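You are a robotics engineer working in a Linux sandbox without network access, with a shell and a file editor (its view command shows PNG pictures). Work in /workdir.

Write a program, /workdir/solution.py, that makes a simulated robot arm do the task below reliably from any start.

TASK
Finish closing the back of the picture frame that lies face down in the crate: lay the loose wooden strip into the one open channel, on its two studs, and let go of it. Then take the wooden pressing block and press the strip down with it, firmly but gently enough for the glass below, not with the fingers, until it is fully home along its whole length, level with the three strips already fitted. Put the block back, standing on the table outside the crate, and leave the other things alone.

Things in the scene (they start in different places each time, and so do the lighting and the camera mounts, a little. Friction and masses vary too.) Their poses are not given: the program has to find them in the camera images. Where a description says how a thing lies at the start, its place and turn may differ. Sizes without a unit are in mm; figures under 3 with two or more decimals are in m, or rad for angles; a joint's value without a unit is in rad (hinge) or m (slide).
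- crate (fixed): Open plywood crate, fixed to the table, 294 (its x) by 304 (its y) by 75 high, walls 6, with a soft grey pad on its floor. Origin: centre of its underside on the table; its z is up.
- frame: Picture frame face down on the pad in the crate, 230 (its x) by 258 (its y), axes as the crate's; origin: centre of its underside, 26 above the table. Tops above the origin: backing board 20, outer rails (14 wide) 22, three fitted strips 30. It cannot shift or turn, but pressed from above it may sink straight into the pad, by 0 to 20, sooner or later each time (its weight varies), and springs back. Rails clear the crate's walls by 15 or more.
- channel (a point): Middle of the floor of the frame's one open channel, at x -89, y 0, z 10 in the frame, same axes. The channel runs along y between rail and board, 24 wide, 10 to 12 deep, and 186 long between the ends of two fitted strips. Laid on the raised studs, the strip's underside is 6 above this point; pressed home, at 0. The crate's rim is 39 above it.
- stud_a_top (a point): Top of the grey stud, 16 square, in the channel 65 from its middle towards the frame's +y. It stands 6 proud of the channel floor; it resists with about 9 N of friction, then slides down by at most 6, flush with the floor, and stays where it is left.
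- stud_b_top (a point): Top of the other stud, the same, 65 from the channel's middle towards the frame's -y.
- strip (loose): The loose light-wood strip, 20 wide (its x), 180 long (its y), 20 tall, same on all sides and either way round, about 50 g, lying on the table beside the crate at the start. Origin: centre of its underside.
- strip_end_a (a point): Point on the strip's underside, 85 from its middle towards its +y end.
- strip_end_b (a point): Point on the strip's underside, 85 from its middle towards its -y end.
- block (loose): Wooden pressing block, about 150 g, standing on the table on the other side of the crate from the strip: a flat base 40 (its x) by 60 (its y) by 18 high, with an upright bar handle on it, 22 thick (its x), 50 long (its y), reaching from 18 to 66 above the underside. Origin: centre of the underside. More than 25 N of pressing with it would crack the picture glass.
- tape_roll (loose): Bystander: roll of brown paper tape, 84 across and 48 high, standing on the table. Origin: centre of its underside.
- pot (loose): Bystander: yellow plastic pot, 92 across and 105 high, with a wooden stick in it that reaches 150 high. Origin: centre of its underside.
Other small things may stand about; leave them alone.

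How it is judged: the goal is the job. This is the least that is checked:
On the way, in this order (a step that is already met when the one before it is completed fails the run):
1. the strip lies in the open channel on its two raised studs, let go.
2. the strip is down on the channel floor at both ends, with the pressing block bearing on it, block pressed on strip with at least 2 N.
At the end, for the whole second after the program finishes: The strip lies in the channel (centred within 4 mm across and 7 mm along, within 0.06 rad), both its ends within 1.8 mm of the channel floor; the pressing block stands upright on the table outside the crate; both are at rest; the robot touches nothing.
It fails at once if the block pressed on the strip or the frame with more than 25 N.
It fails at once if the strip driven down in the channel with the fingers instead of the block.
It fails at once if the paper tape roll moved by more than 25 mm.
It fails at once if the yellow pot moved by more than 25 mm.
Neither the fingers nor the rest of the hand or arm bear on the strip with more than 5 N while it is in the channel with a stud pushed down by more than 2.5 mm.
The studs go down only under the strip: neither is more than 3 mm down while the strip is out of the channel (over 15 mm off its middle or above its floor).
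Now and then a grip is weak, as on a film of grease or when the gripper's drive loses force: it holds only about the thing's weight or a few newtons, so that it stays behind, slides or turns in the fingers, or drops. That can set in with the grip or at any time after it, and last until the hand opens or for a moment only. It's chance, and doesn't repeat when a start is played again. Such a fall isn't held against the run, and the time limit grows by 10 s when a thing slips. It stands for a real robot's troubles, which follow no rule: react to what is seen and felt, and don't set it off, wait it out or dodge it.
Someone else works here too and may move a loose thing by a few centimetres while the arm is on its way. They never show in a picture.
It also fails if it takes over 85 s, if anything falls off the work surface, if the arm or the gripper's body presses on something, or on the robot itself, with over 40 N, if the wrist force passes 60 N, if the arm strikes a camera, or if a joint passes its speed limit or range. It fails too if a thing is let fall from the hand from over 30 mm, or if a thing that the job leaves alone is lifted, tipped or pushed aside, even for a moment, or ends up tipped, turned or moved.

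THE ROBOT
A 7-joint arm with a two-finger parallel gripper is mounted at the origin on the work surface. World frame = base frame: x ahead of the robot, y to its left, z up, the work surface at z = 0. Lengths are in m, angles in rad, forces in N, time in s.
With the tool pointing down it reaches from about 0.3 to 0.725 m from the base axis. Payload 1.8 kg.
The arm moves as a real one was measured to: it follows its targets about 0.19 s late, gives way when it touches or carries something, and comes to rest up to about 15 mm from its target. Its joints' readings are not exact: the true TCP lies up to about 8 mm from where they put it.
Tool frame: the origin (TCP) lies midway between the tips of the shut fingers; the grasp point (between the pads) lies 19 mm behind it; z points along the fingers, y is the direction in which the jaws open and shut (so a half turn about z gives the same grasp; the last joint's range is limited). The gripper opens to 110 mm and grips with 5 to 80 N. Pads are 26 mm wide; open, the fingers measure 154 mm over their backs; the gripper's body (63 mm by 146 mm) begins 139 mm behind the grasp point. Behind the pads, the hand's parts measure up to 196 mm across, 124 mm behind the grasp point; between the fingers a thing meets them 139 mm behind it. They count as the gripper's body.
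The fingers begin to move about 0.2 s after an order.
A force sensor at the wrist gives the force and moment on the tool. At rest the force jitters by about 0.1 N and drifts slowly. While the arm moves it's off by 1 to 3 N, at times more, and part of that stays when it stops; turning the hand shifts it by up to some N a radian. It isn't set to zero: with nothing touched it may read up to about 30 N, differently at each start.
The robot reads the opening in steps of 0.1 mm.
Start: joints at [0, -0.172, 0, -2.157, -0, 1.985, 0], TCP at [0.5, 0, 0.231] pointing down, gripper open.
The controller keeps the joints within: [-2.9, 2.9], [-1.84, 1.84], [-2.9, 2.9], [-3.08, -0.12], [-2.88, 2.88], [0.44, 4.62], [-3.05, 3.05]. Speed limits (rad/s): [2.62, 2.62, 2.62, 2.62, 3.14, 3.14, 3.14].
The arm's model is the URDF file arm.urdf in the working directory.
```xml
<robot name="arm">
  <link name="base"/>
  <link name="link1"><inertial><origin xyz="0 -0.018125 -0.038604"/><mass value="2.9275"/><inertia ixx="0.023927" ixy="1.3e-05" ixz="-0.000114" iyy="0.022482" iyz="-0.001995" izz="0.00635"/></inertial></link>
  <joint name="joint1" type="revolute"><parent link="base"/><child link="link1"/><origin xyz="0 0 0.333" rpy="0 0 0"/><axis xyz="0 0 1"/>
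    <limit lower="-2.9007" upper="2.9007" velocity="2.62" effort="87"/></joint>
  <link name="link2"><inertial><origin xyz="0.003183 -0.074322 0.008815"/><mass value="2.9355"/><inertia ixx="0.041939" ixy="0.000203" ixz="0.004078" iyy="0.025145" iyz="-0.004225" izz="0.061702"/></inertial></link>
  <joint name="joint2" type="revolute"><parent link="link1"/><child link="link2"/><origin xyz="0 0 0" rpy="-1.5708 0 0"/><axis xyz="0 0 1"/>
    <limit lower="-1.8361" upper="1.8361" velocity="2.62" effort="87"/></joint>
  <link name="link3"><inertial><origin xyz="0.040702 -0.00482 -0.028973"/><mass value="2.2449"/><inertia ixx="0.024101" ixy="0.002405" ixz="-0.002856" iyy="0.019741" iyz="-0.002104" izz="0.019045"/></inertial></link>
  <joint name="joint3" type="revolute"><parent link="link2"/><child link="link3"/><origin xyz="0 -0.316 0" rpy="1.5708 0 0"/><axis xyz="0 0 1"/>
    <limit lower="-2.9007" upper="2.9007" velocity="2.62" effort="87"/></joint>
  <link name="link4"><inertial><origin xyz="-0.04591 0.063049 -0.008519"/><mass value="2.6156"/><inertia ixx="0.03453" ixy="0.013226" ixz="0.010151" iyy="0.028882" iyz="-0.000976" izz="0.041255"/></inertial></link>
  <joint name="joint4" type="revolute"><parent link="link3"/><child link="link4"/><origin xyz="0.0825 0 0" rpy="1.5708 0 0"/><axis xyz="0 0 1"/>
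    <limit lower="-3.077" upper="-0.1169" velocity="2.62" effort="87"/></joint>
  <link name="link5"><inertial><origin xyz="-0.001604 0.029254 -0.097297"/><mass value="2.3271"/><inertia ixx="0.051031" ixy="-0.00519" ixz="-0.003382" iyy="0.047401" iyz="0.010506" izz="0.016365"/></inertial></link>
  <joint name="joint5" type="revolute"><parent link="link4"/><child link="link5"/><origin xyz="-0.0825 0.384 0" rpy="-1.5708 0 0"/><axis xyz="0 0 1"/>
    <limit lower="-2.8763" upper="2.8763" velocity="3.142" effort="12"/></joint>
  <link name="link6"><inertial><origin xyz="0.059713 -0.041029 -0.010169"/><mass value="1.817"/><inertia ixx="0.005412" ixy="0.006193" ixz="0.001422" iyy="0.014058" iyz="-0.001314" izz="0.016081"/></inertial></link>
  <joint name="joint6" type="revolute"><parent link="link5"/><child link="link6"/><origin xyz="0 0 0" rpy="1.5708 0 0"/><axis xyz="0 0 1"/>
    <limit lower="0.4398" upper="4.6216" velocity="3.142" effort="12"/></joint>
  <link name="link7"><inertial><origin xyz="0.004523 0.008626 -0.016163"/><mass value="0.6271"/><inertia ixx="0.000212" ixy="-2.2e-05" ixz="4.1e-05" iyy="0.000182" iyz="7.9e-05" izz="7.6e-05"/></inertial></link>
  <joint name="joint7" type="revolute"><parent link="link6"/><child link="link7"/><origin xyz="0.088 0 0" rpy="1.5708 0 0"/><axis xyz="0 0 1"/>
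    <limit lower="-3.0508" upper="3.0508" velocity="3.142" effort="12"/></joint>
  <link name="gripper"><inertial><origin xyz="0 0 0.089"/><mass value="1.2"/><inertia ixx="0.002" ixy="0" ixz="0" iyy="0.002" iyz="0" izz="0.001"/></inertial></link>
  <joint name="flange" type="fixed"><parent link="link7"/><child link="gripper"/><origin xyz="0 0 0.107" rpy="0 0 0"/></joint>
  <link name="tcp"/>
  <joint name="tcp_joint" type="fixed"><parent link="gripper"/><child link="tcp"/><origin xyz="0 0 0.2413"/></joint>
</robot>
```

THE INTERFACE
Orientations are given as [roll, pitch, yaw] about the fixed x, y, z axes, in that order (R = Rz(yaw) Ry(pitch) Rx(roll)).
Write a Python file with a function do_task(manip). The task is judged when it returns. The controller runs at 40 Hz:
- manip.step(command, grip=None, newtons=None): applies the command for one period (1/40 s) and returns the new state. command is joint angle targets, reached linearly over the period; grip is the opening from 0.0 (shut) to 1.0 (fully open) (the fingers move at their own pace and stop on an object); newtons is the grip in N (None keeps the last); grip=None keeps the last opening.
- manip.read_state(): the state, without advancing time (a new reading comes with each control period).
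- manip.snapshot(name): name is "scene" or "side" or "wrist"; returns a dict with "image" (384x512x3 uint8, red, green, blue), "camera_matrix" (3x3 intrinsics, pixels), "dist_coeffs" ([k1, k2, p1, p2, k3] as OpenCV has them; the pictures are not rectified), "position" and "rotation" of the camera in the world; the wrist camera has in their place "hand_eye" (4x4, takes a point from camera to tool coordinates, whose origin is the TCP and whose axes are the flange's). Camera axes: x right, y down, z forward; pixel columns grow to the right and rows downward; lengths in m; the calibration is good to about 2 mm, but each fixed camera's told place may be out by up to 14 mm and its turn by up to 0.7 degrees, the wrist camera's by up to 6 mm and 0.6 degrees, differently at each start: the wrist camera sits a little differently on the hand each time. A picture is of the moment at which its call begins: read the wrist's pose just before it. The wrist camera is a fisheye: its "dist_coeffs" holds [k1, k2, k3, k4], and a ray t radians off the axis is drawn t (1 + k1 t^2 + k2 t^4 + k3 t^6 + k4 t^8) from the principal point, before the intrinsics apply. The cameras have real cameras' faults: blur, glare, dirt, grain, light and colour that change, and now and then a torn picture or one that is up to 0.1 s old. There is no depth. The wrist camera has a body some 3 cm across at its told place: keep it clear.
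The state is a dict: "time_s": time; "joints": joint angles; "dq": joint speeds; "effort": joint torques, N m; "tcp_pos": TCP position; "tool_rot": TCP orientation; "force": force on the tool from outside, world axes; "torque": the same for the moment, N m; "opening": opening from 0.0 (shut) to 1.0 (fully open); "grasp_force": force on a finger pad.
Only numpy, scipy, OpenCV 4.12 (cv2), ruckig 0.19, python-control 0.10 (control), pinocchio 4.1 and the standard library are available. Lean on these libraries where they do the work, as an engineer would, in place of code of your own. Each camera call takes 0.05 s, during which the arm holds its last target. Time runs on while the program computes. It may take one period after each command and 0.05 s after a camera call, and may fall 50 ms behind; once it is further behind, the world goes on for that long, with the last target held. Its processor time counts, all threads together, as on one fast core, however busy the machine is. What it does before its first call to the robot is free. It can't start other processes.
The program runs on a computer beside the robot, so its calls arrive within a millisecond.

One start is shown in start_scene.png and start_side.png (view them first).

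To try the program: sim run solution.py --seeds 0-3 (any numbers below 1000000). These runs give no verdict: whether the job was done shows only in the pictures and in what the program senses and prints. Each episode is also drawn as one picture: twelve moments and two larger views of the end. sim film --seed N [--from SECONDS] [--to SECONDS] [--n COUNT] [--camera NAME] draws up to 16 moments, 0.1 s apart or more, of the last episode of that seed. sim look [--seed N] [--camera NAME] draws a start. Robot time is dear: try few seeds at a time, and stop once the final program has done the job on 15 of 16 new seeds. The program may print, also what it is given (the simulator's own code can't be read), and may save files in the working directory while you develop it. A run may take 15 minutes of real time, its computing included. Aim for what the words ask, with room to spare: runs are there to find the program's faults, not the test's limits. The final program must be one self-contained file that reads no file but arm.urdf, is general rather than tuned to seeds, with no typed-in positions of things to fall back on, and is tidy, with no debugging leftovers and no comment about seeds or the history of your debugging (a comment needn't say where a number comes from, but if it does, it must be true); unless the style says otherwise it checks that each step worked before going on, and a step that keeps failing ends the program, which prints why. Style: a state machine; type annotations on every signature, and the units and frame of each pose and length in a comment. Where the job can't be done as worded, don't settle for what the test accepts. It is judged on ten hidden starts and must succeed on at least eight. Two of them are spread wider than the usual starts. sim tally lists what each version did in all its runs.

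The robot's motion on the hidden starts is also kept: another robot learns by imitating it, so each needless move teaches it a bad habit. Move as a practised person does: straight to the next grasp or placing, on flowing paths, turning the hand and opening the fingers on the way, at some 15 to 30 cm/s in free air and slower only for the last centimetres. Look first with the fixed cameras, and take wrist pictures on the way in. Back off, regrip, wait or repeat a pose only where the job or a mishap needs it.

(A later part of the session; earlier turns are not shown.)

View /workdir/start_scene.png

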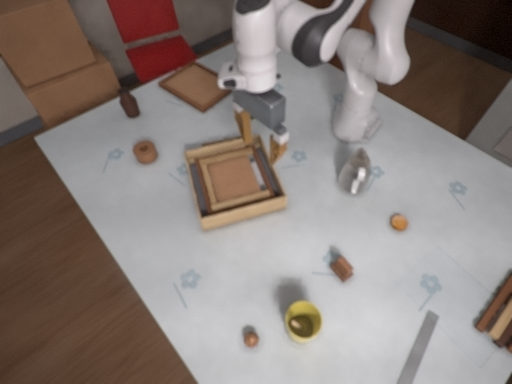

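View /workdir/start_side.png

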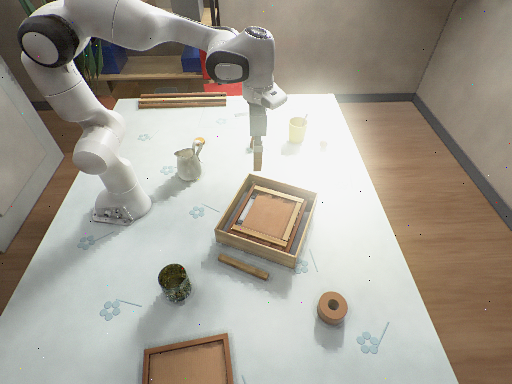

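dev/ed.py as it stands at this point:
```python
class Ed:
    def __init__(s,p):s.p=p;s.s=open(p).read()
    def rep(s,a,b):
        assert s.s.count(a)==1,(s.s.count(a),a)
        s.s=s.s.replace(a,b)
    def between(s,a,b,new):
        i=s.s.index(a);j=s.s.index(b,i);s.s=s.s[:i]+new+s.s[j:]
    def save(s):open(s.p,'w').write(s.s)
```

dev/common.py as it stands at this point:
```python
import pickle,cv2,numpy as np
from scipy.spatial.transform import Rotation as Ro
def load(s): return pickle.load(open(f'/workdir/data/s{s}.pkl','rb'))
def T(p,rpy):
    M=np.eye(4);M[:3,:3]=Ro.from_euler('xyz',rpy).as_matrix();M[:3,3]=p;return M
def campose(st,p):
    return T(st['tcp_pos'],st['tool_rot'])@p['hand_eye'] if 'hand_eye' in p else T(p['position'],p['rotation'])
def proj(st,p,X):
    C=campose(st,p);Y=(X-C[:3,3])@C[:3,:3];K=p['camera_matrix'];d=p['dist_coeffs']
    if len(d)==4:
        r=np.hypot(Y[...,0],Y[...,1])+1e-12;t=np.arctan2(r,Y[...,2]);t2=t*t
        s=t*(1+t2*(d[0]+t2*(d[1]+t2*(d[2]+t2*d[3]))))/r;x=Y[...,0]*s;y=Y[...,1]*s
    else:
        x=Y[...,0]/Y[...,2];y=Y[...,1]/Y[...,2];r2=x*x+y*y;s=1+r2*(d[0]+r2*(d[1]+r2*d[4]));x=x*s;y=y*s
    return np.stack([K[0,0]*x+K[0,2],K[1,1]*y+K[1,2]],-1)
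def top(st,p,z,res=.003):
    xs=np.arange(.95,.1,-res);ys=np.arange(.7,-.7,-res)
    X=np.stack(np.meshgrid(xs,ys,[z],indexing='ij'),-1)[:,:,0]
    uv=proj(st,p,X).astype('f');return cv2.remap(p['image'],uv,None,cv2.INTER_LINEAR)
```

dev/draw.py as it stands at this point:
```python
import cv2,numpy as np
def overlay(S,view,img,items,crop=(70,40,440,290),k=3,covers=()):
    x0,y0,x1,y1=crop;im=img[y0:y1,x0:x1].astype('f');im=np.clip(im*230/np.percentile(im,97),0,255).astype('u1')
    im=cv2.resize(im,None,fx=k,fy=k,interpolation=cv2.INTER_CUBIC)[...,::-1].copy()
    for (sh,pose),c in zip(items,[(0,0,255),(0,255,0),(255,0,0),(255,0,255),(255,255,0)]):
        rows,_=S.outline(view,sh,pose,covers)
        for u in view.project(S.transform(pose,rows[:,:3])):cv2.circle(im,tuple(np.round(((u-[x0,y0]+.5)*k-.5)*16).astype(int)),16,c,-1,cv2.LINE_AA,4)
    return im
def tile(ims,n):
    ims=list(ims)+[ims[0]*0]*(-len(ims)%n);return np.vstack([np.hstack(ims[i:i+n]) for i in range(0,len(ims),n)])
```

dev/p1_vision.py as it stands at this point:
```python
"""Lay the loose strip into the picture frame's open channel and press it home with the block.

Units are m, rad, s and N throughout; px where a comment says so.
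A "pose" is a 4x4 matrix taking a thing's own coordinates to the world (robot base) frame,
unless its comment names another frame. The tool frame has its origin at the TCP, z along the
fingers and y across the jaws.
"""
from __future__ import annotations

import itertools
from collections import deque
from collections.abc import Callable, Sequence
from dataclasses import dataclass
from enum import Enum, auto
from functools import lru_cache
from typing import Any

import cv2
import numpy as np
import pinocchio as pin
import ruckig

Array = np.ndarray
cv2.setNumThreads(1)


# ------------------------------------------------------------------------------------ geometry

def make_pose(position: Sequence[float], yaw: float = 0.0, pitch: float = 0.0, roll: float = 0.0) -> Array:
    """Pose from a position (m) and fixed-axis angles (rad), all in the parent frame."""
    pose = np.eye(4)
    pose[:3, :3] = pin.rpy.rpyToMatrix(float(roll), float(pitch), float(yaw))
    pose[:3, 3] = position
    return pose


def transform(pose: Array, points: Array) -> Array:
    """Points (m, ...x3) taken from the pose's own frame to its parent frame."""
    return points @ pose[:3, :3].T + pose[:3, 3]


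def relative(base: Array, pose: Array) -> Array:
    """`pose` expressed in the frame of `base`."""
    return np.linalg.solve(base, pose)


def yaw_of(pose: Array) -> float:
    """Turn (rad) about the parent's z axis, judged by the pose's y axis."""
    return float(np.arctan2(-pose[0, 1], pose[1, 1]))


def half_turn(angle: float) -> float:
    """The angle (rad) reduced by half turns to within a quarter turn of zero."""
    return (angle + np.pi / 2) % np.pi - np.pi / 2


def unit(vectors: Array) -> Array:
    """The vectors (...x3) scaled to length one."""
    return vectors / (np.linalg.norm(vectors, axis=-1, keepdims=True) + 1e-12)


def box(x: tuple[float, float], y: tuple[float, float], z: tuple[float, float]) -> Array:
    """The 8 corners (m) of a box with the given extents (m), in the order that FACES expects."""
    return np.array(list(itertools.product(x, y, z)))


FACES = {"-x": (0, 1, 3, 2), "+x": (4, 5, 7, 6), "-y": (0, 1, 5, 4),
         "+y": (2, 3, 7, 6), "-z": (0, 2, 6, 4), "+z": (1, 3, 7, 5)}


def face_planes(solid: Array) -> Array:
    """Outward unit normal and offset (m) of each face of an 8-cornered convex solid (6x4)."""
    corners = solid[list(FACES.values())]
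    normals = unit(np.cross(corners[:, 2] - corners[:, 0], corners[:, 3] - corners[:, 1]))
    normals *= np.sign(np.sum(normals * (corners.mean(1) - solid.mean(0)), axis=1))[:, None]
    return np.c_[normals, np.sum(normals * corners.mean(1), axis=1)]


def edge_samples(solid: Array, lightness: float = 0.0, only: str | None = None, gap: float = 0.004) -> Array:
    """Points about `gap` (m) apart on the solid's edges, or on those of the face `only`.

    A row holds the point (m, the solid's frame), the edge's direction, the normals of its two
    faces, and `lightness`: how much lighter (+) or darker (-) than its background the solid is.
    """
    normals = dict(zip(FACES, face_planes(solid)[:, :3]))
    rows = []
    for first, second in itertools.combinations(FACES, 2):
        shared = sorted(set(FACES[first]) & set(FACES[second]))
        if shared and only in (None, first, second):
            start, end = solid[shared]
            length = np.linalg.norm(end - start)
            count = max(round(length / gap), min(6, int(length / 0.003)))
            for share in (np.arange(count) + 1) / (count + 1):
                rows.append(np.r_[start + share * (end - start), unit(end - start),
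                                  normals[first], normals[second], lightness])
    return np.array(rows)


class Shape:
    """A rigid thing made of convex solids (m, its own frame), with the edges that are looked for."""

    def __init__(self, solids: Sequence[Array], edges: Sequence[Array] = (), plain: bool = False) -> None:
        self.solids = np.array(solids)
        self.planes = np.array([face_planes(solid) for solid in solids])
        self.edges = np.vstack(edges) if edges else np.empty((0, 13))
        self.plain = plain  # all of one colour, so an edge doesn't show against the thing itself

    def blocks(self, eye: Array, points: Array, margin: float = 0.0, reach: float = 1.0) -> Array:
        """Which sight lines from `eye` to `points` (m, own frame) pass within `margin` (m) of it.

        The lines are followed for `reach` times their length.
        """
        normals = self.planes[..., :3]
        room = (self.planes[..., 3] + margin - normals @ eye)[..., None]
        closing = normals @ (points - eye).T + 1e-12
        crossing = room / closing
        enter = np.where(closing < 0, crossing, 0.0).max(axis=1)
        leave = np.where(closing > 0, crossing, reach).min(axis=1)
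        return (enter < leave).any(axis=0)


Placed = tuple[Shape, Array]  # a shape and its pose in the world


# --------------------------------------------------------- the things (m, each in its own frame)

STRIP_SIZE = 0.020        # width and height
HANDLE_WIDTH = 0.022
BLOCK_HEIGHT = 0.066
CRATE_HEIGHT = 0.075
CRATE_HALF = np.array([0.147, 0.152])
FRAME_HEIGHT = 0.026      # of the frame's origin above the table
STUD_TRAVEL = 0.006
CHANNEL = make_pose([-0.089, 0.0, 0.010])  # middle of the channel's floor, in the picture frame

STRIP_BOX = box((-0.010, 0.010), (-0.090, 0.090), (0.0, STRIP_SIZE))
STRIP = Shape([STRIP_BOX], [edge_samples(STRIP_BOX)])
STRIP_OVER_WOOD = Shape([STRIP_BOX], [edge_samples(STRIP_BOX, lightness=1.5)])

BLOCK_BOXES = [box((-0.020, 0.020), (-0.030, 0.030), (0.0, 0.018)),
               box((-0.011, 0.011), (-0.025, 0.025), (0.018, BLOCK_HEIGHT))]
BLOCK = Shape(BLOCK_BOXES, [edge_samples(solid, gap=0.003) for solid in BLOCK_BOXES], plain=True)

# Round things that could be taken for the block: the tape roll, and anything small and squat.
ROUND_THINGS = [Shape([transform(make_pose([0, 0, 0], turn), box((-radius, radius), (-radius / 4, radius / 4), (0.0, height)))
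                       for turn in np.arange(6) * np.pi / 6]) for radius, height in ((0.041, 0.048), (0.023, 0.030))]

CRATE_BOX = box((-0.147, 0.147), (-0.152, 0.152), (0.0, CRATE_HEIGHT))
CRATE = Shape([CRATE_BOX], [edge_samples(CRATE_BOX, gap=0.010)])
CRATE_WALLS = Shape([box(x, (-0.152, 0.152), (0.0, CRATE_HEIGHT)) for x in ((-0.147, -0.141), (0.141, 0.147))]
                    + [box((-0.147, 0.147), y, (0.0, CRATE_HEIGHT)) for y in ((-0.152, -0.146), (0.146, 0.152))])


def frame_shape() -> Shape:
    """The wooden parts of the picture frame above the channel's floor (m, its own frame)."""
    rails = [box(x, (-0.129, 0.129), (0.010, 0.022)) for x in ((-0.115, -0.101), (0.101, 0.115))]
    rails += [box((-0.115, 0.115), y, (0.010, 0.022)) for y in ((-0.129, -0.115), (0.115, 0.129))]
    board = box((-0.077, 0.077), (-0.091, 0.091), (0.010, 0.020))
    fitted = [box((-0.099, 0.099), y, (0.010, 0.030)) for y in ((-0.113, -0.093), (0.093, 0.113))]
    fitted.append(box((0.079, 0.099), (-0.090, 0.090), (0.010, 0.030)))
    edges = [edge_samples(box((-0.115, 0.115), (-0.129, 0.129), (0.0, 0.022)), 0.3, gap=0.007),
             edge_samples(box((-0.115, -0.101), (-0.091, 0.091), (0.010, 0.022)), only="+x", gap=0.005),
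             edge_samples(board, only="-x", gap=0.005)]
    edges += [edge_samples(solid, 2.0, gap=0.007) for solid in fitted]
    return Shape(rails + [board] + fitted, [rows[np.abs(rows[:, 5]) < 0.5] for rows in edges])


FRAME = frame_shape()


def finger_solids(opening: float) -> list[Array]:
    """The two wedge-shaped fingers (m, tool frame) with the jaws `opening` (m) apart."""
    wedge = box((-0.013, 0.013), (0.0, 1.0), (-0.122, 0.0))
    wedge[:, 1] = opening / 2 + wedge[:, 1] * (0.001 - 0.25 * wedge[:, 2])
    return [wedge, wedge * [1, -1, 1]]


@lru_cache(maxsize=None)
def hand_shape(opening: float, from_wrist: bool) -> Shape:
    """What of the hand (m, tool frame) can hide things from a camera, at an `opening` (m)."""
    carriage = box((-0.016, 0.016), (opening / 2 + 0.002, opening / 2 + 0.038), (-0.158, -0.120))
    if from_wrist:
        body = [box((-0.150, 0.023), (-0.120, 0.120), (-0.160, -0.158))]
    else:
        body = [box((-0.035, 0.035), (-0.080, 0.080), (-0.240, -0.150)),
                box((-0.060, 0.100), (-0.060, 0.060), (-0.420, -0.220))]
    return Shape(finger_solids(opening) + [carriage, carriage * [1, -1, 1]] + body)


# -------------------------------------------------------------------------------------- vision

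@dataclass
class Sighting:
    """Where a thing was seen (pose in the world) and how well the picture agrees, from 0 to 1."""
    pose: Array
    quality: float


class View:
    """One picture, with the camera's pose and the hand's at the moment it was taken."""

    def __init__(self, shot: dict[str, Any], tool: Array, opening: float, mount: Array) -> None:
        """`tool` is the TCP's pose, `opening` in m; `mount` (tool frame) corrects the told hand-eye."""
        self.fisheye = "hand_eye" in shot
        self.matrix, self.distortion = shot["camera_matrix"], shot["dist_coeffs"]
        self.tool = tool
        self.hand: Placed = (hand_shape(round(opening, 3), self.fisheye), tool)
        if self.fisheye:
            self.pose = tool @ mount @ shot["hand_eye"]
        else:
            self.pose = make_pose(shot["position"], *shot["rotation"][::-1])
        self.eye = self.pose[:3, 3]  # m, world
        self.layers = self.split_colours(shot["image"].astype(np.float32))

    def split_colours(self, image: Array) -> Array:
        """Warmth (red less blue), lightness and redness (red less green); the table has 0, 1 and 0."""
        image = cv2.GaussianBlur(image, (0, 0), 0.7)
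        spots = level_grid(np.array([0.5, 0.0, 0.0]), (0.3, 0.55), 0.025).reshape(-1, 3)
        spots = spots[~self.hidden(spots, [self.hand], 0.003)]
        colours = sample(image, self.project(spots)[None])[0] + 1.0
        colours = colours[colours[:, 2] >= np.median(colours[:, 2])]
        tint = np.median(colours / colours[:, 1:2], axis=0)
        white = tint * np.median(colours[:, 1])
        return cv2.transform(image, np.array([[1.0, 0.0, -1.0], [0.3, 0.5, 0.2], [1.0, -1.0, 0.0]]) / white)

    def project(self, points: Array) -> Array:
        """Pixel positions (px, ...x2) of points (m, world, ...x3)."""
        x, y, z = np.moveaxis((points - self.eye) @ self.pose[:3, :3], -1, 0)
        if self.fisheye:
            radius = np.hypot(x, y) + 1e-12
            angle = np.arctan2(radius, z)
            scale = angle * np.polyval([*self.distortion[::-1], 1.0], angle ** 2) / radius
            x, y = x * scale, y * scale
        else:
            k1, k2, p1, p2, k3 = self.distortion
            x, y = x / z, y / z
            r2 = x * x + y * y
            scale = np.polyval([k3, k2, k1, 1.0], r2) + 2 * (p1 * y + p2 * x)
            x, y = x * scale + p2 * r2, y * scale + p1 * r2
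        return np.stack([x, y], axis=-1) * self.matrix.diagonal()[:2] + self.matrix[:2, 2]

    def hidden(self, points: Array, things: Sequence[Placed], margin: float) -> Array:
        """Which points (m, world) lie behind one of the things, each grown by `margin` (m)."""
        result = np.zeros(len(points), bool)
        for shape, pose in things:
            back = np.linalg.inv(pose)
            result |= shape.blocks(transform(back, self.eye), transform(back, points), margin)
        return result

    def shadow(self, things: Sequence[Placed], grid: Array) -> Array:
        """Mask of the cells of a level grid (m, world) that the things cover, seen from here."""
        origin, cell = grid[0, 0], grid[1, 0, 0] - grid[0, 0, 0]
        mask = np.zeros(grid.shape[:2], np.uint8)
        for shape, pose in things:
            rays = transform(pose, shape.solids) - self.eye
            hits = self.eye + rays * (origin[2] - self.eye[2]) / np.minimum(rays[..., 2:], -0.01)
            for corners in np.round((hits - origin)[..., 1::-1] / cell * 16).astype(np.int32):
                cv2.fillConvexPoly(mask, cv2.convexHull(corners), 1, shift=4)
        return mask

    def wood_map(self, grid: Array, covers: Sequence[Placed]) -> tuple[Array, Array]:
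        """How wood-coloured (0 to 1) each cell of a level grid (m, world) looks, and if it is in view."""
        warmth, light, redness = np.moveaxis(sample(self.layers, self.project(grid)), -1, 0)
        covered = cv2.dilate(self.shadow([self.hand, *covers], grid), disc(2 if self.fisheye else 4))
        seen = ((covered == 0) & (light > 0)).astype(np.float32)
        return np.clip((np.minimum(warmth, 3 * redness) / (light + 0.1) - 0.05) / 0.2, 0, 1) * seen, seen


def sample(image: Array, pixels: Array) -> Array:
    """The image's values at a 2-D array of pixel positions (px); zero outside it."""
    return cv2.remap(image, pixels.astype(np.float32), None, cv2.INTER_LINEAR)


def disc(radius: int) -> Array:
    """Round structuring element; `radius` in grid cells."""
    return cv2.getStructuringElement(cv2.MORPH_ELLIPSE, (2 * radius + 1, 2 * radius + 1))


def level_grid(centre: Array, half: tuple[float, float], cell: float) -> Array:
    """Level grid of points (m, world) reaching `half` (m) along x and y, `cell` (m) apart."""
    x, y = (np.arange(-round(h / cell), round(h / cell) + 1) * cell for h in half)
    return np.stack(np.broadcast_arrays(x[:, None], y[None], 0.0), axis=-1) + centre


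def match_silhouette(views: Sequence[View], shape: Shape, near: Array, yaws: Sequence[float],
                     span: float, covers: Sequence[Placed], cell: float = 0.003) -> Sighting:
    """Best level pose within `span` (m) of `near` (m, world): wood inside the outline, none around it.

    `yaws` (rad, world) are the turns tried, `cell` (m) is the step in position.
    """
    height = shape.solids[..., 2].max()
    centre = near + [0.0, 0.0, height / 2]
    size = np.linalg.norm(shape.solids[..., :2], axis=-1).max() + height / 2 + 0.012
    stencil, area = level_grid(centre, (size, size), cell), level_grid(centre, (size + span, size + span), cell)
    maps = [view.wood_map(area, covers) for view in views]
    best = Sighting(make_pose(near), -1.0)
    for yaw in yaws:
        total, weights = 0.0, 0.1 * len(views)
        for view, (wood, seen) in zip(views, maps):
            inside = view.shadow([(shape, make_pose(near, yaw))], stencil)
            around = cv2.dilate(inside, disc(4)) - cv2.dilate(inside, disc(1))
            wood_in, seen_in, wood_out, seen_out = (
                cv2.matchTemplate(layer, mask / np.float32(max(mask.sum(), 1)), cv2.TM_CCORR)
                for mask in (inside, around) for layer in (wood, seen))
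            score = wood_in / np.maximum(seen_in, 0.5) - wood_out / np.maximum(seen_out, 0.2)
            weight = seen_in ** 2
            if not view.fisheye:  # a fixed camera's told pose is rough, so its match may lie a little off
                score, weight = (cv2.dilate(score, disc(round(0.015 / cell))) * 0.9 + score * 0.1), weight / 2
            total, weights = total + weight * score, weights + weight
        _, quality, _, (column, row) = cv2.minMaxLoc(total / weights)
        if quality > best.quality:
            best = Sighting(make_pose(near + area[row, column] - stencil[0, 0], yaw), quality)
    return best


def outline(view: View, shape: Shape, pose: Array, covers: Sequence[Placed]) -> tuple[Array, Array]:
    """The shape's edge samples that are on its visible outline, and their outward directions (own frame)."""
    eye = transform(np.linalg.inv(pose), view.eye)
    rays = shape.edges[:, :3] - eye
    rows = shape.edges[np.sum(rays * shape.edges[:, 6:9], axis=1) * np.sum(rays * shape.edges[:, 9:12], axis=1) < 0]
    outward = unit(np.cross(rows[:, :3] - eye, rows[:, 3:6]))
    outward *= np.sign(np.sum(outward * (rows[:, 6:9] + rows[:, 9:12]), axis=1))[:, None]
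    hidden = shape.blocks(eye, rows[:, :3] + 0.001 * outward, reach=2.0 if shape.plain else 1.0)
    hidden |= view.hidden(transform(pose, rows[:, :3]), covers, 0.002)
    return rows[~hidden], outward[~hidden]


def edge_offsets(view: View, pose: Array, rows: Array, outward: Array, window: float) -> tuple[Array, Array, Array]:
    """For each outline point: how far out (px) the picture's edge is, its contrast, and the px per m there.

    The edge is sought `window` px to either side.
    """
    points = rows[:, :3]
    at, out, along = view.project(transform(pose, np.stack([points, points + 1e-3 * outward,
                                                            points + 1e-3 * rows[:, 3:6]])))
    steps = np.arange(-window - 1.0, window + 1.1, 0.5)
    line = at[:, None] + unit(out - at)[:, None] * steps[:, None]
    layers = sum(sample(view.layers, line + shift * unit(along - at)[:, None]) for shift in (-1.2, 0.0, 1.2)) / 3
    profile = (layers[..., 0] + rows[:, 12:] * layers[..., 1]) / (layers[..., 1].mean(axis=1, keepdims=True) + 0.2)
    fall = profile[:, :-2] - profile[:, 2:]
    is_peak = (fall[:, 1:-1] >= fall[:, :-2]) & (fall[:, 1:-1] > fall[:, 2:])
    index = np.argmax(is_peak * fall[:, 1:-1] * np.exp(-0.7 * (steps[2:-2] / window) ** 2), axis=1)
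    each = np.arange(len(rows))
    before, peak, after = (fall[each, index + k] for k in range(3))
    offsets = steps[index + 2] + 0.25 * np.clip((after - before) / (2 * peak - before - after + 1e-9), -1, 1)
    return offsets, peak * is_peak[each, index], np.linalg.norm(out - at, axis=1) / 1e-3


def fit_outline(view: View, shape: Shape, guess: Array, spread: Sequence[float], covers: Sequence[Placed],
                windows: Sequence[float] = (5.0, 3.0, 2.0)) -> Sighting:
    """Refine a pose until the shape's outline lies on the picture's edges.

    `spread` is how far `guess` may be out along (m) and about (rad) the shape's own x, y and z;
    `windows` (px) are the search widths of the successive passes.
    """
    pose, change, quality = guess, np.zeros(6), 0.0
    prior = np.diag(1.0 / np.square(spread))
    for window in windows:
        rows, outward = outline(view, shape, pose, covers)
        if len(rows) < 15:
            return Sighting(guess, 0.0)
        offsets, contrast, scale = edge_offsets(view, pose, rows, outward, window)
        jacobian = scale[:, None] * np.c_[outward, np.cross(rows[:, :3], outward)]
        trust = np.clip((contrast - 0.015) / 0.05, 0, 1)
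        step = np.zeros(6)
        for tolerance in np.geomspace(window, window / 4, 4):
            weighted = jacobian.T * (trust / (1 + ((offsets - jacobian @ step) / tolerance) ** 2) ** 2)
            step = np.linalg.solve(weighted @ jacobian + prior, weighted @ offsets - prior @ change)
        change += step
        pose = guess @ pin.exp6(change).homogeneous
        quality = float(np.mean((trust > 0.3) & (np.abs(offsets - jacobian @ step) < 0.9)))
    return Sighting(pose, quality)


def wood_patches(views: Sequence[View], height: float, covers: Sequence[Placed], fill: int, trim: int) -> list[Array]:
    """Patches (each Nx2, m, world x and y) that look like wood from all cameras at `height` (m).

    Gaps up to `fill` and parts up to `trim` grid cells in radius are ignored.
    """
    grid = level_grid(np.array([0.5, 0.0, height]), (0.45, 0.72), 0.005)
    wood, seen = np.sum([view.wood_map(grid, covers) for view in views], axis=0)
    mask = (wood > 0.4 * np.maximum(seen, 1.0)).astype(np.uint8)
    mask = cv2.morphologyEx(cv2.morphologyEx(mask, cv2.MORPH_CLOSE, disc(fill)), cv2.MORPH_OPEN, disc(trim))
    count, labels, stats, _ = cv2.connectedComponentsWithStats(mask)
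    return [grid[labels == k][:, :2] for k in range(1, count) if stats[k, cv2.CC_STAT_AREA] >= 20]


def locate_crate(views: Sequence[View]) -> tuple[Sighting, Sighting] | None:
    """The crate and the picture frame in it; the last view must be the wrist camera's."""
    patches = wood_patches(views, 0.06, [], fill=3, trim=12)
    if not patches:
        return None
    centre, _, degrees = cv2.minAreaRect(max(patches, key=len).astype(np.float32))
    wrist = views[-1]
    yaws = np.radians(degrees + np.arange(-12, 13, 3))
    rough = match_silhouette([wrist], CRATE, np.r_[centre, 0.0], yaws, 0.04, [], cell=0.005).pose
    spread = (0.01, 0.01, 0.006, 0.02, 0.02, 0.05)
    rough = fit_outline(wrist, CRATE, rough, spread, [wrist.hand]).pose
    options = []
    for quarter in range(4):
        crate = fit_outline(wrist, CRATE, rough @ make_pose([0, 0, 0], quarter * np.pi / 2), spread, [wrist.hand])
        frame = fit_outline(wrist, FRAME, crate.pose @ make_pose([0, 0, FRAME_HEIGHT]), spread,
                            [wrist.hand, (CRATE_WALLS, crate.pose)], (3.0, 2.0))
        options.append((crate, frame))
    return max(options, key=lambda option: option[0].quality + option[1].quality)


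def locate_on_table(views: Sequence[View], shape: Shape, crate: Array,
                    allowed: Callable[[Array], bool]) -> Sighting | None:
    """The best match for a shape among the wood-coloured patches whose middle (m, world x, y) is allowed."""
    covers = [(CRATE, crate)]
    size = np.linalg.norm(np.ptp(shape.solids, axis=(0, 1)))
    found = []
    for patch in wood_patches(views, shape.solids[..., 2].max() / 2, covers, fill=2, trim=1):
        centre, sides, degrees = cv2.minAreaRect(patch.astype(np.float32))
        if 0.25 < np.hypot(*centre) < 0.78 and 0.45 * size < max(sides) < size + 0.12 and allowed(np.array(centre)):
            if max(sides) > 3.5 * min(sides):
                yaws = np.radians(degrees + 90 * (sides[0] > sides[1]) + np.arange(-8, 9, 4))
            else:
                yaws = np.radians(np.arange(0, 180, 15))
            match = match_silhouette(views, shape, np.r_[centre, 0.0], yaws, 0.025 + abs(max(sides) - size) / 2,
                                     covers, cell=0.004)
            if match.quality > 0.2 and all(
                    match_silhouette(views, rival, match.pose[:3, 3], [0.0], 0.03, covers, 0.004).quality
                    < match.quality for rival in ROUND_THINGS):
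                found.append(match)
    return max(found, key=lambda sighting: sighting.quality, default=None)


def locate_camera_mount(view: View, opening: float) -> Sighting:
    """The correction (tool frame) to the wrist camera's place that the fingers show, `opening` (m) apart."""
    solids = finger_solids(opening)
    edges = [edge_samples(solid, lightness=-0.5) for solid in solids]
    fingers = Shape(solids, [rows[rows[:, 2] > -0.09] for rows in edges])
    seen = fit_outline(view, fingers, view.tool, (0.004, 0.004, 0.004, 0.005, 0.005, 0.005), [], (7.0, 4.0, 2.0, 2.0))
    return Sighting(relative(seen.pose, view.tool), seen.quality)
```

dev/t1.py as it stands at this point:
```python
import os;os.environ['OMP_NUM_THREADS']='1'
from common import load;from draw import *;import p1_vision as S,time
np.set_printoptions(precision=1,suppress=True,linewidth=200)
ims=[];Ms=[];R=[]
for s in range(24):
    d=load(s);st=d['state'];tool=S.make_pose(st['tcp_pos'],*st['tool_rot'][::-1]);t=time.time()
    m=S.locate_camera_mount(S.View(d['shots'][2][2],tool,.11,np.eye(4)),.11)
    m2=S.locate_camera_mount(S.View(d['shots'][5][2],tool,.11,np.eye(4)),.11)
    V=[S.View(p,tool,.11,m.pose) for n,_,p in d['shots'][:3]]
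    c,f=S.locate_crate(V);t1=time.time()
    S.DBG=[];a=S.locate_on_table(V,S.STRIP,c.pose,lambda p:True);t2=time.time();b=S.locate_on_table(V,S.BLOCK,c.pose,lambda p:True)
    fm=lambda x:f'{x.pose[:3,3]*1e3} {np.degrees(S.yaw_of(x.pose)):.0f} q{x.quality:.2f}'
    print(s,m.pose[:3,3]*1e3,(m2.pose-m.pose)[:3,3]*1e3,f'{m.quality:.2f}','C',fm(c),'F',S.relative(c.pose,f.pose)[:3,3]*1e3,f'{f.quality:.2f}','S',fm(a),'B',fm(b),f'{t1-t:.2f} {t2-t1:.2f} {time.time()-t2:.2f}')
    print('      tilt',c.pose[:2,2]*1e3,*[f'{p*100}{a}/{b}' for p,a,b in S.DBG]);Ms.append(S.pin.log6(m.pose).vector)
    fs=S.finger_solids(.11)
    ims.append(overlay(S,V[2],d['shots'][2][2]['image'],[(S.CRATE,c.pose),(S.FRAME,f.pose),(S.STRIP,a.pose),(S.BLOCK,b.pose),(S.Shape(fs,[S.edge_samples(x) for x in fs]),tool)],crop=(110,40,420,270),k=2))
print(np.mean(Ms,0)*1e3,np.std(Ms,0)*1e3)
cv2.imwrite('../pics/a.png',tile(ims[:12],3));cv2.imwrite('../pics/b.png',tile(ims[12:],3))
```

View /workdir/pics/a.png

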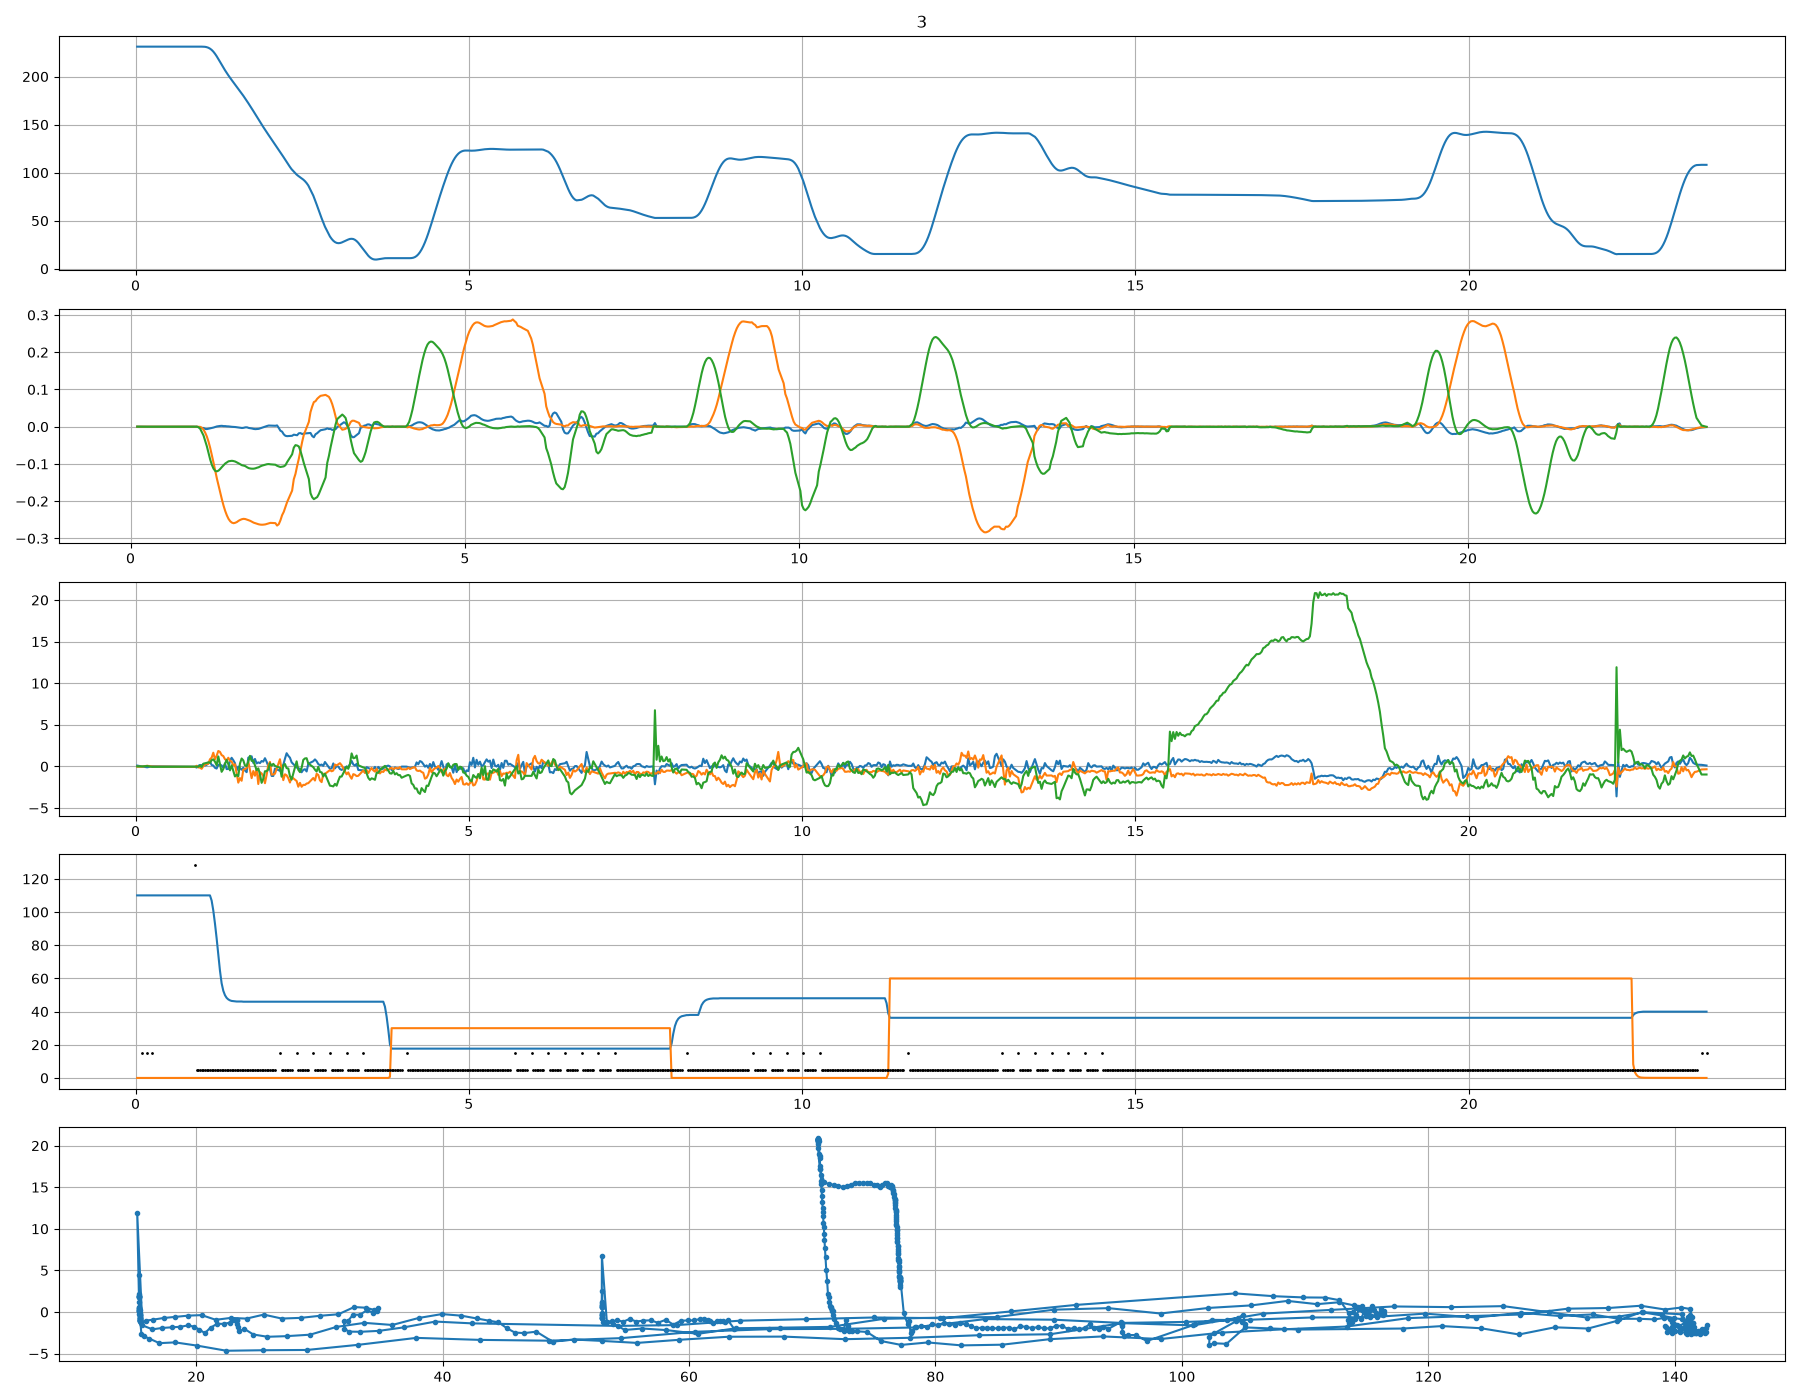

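```bash
cd /workdir/dev; python3 - <<'E'
from ed import Ed
e=Ed('p1_vision.py')
e.rep("around = cv2.dilate(inside, disc(4)) - cv2.dilate(inside, disc(1))","around = cv2.dilate(inside, disc(4)) - cv2.dilate(inside, disc(1))")
e.save()
E
cat > t3.py <<'E'
import os;os.environ['OMP_NUM_THREADS']='1'
from common import load;from draw import *;import p1_vision as S,time
ms=S.match_silhouette
def spy(v,sh,near,*a,**k):
    r=ms(v,sh,near,*a,**k)
    if sh is S.BLOCK and r.quality>.25:print(f'({r.pose[0,3]*100:.0f},{r.pose[1,3]*100:.0f}) {r.quality:.2f}',*[f'{ms(v,x,r.pose[:3,3],[0.],.03,a[2],.004).quality:.2f}' for x in S.ROUND_THINGS],end=' | ')
    return r
S.match_silhouette=spy
for s in range(24):
    d=load(s);st=d['state'];tool=S.make_pose(st['tcp_pos'],*st['tool_rot'][::-1]);t=time.time()
    m=S.locate_camera_mount(S.View(d['shots'][2][2],tool,.11,np.eye(4)),.11)
    V=[S.View(p,tool,.11,m.pose) for n,_,p in d['shots'][:3]]
    c,f=S.locate_crate(V);print('\n',s,end=' ')
    b=S.locate_on_table(V,S.BLOCK,c.pose,lambda p:True)
E
python3 t3.py
```

```text

 0 (22,40) 0.43 0.24 0.65 | (54,40) 0.60 0.34 0.58 | (55,-19) 0.31 0.24 0.36 | 
 1 (21,-32) 0.34 0.24 0.28 | (24,40) 0.39 0.22 0.58 | (46,22) 0.69 0.37 0.64 | (49,-26) 0.31 0.23 0.37 | 
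 2 (23,-31) 0.36 0.24 0.34 | (24,41) 0.38 0.21 0.58 | (39,26) 0.47 0.34 0.49 | (49,-32) 0.33 0.22 0.34 | 
 3 (21,-32) 0.41 0.28 0.34 | (24,40) 0.38 0.21 0.56 | (50,28) 0.61 0.33 0.58 | (51,-33) 0.40 0.22 0.36 | 
 4 (22,40) 0.38 0.21 0.54 | (42,32) 0.54 0.31 0.48 | (48,-25) 0.37 0.24 0.40 | 
 5 (20,-31) 0.30 0.22 0.26 | (23,40) 0.40 0.23 0.58 | (43,44) 0.25 0.19 0.31 | (45,-34) 0.71 0.43 0.60 | (68,-38) 0.51 0.76 0.36 | 
 6 (25,40) 0.36 0.20 0.54 | (56,37) 0.30 0.19 0.36 | (48,-27) 0.71 0.39 0.63 | 
 7 (22,41) 0.39 0.22 0.58 | (33,29) 0.31 0.18 0.31 | (55,-26) 0.28 0.22 0.35 | 
 8 (24,39) 0.35 0.20 0.54 | (51,25) 0.31 0.18 0.31 | (51,-23) 0.65 0.42 0.65 | (67,-41) 0.52 0.77 0.37 | 
 9 (22,40) 0.44 0.26 0.67 | (44,28) 0.27 0.16 0.29 | 
 10 (23,42) 0.38 0.22 0.56 | (46,-25) 0.42 0.23 0.37 | (53,23) 0.61 0.35 0.65 | (65,45) 0.31 0.37 0.25 | (69,-39) 0.47 0.64 0.36 | 
 11 (23,39) 0.39 0.22 0.54 | (43,44) 0.27 0.19 0.34 | (43,-35) 0.71 0.44 0.57 | 
 12 (20,-31) 0.29 0.18 0.28 | (23,40) 0.39 0.23 0.58 | (50,-43) 0.26 0.21 0.36 | (40,38) 0.66 0.40 0.62 | 
 13 (23,40) 0.39 0.22 0.59 | (58,-24) 0.33 0.24 0.37 | (51,30) 0.62 0.34 0.60 | 
 14 (21,-32) 0.32 0.22 0.31 | (23,40) 0.39 0.22 0.56 | (42,40) 0.27 0.20 0.33 | (56,-28) 0.67 0.41 0.64 | 
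 15 (21,-31) 0.42 0.28 0.34 | (23,40) 0.38 0.22 0.58 | (42,-28) 0.71 0.50 0.53 | (56,25) 0.27 0.18 0.33 | 
 16 (20,-33) 0.26 0.17 0.30 | (24,40) 0.32 0.18 0.48 | (54,37) 0.59 0.37 0.61 | 
 17 (23,40) 0.35 0.20 0.52 | (48,28) 0.29 0.19 0.33 | (52,-44) 0.67 0.43 0.58 | 
 18 (24,41) 0.38 0.22 0.57 | (33,75) 0.27 0.30 0.30 | (53,30) 0.26 0.18 0.31 | (49,-39) 0.61 0.33 0.55 | (68,-38) 0.49 0.62 0.36 | 
 19 (23,41) 0.39 0.22 0.57 | (38,-23) 0.46 0.24 0.47 | (53,30) 0.30 0.19 0.33 | 
 20 (24,39) 0.36 0.20 0.54 | (44,-34) 0.72 0.44 0.60 | (46,34) 0.30 0.21 0.37 | 
 21 (22,40) 0.39 0.22 0.58 | (56,29) 0.29 0.18 0.32 | (59,-42) 0.71 0.44 0.57 | 
 22 (20,-31) 0.42 0.28 0.33 | (22,41) 0.36 0.20 0.57 | (37,-33) 0.56 0.32 0.49 | (51,38) 0.28 0.18 0.28 | (69,-39) 0.50 0.64 0.38 | 
 23 (22,40) 0.37 0.21 0.55 | (49,-30) 0.32 0.22 0.36 | (50,28) 0.49 0.27 0.49 | (68,-41) 0.51 0.67 0.37 |
```

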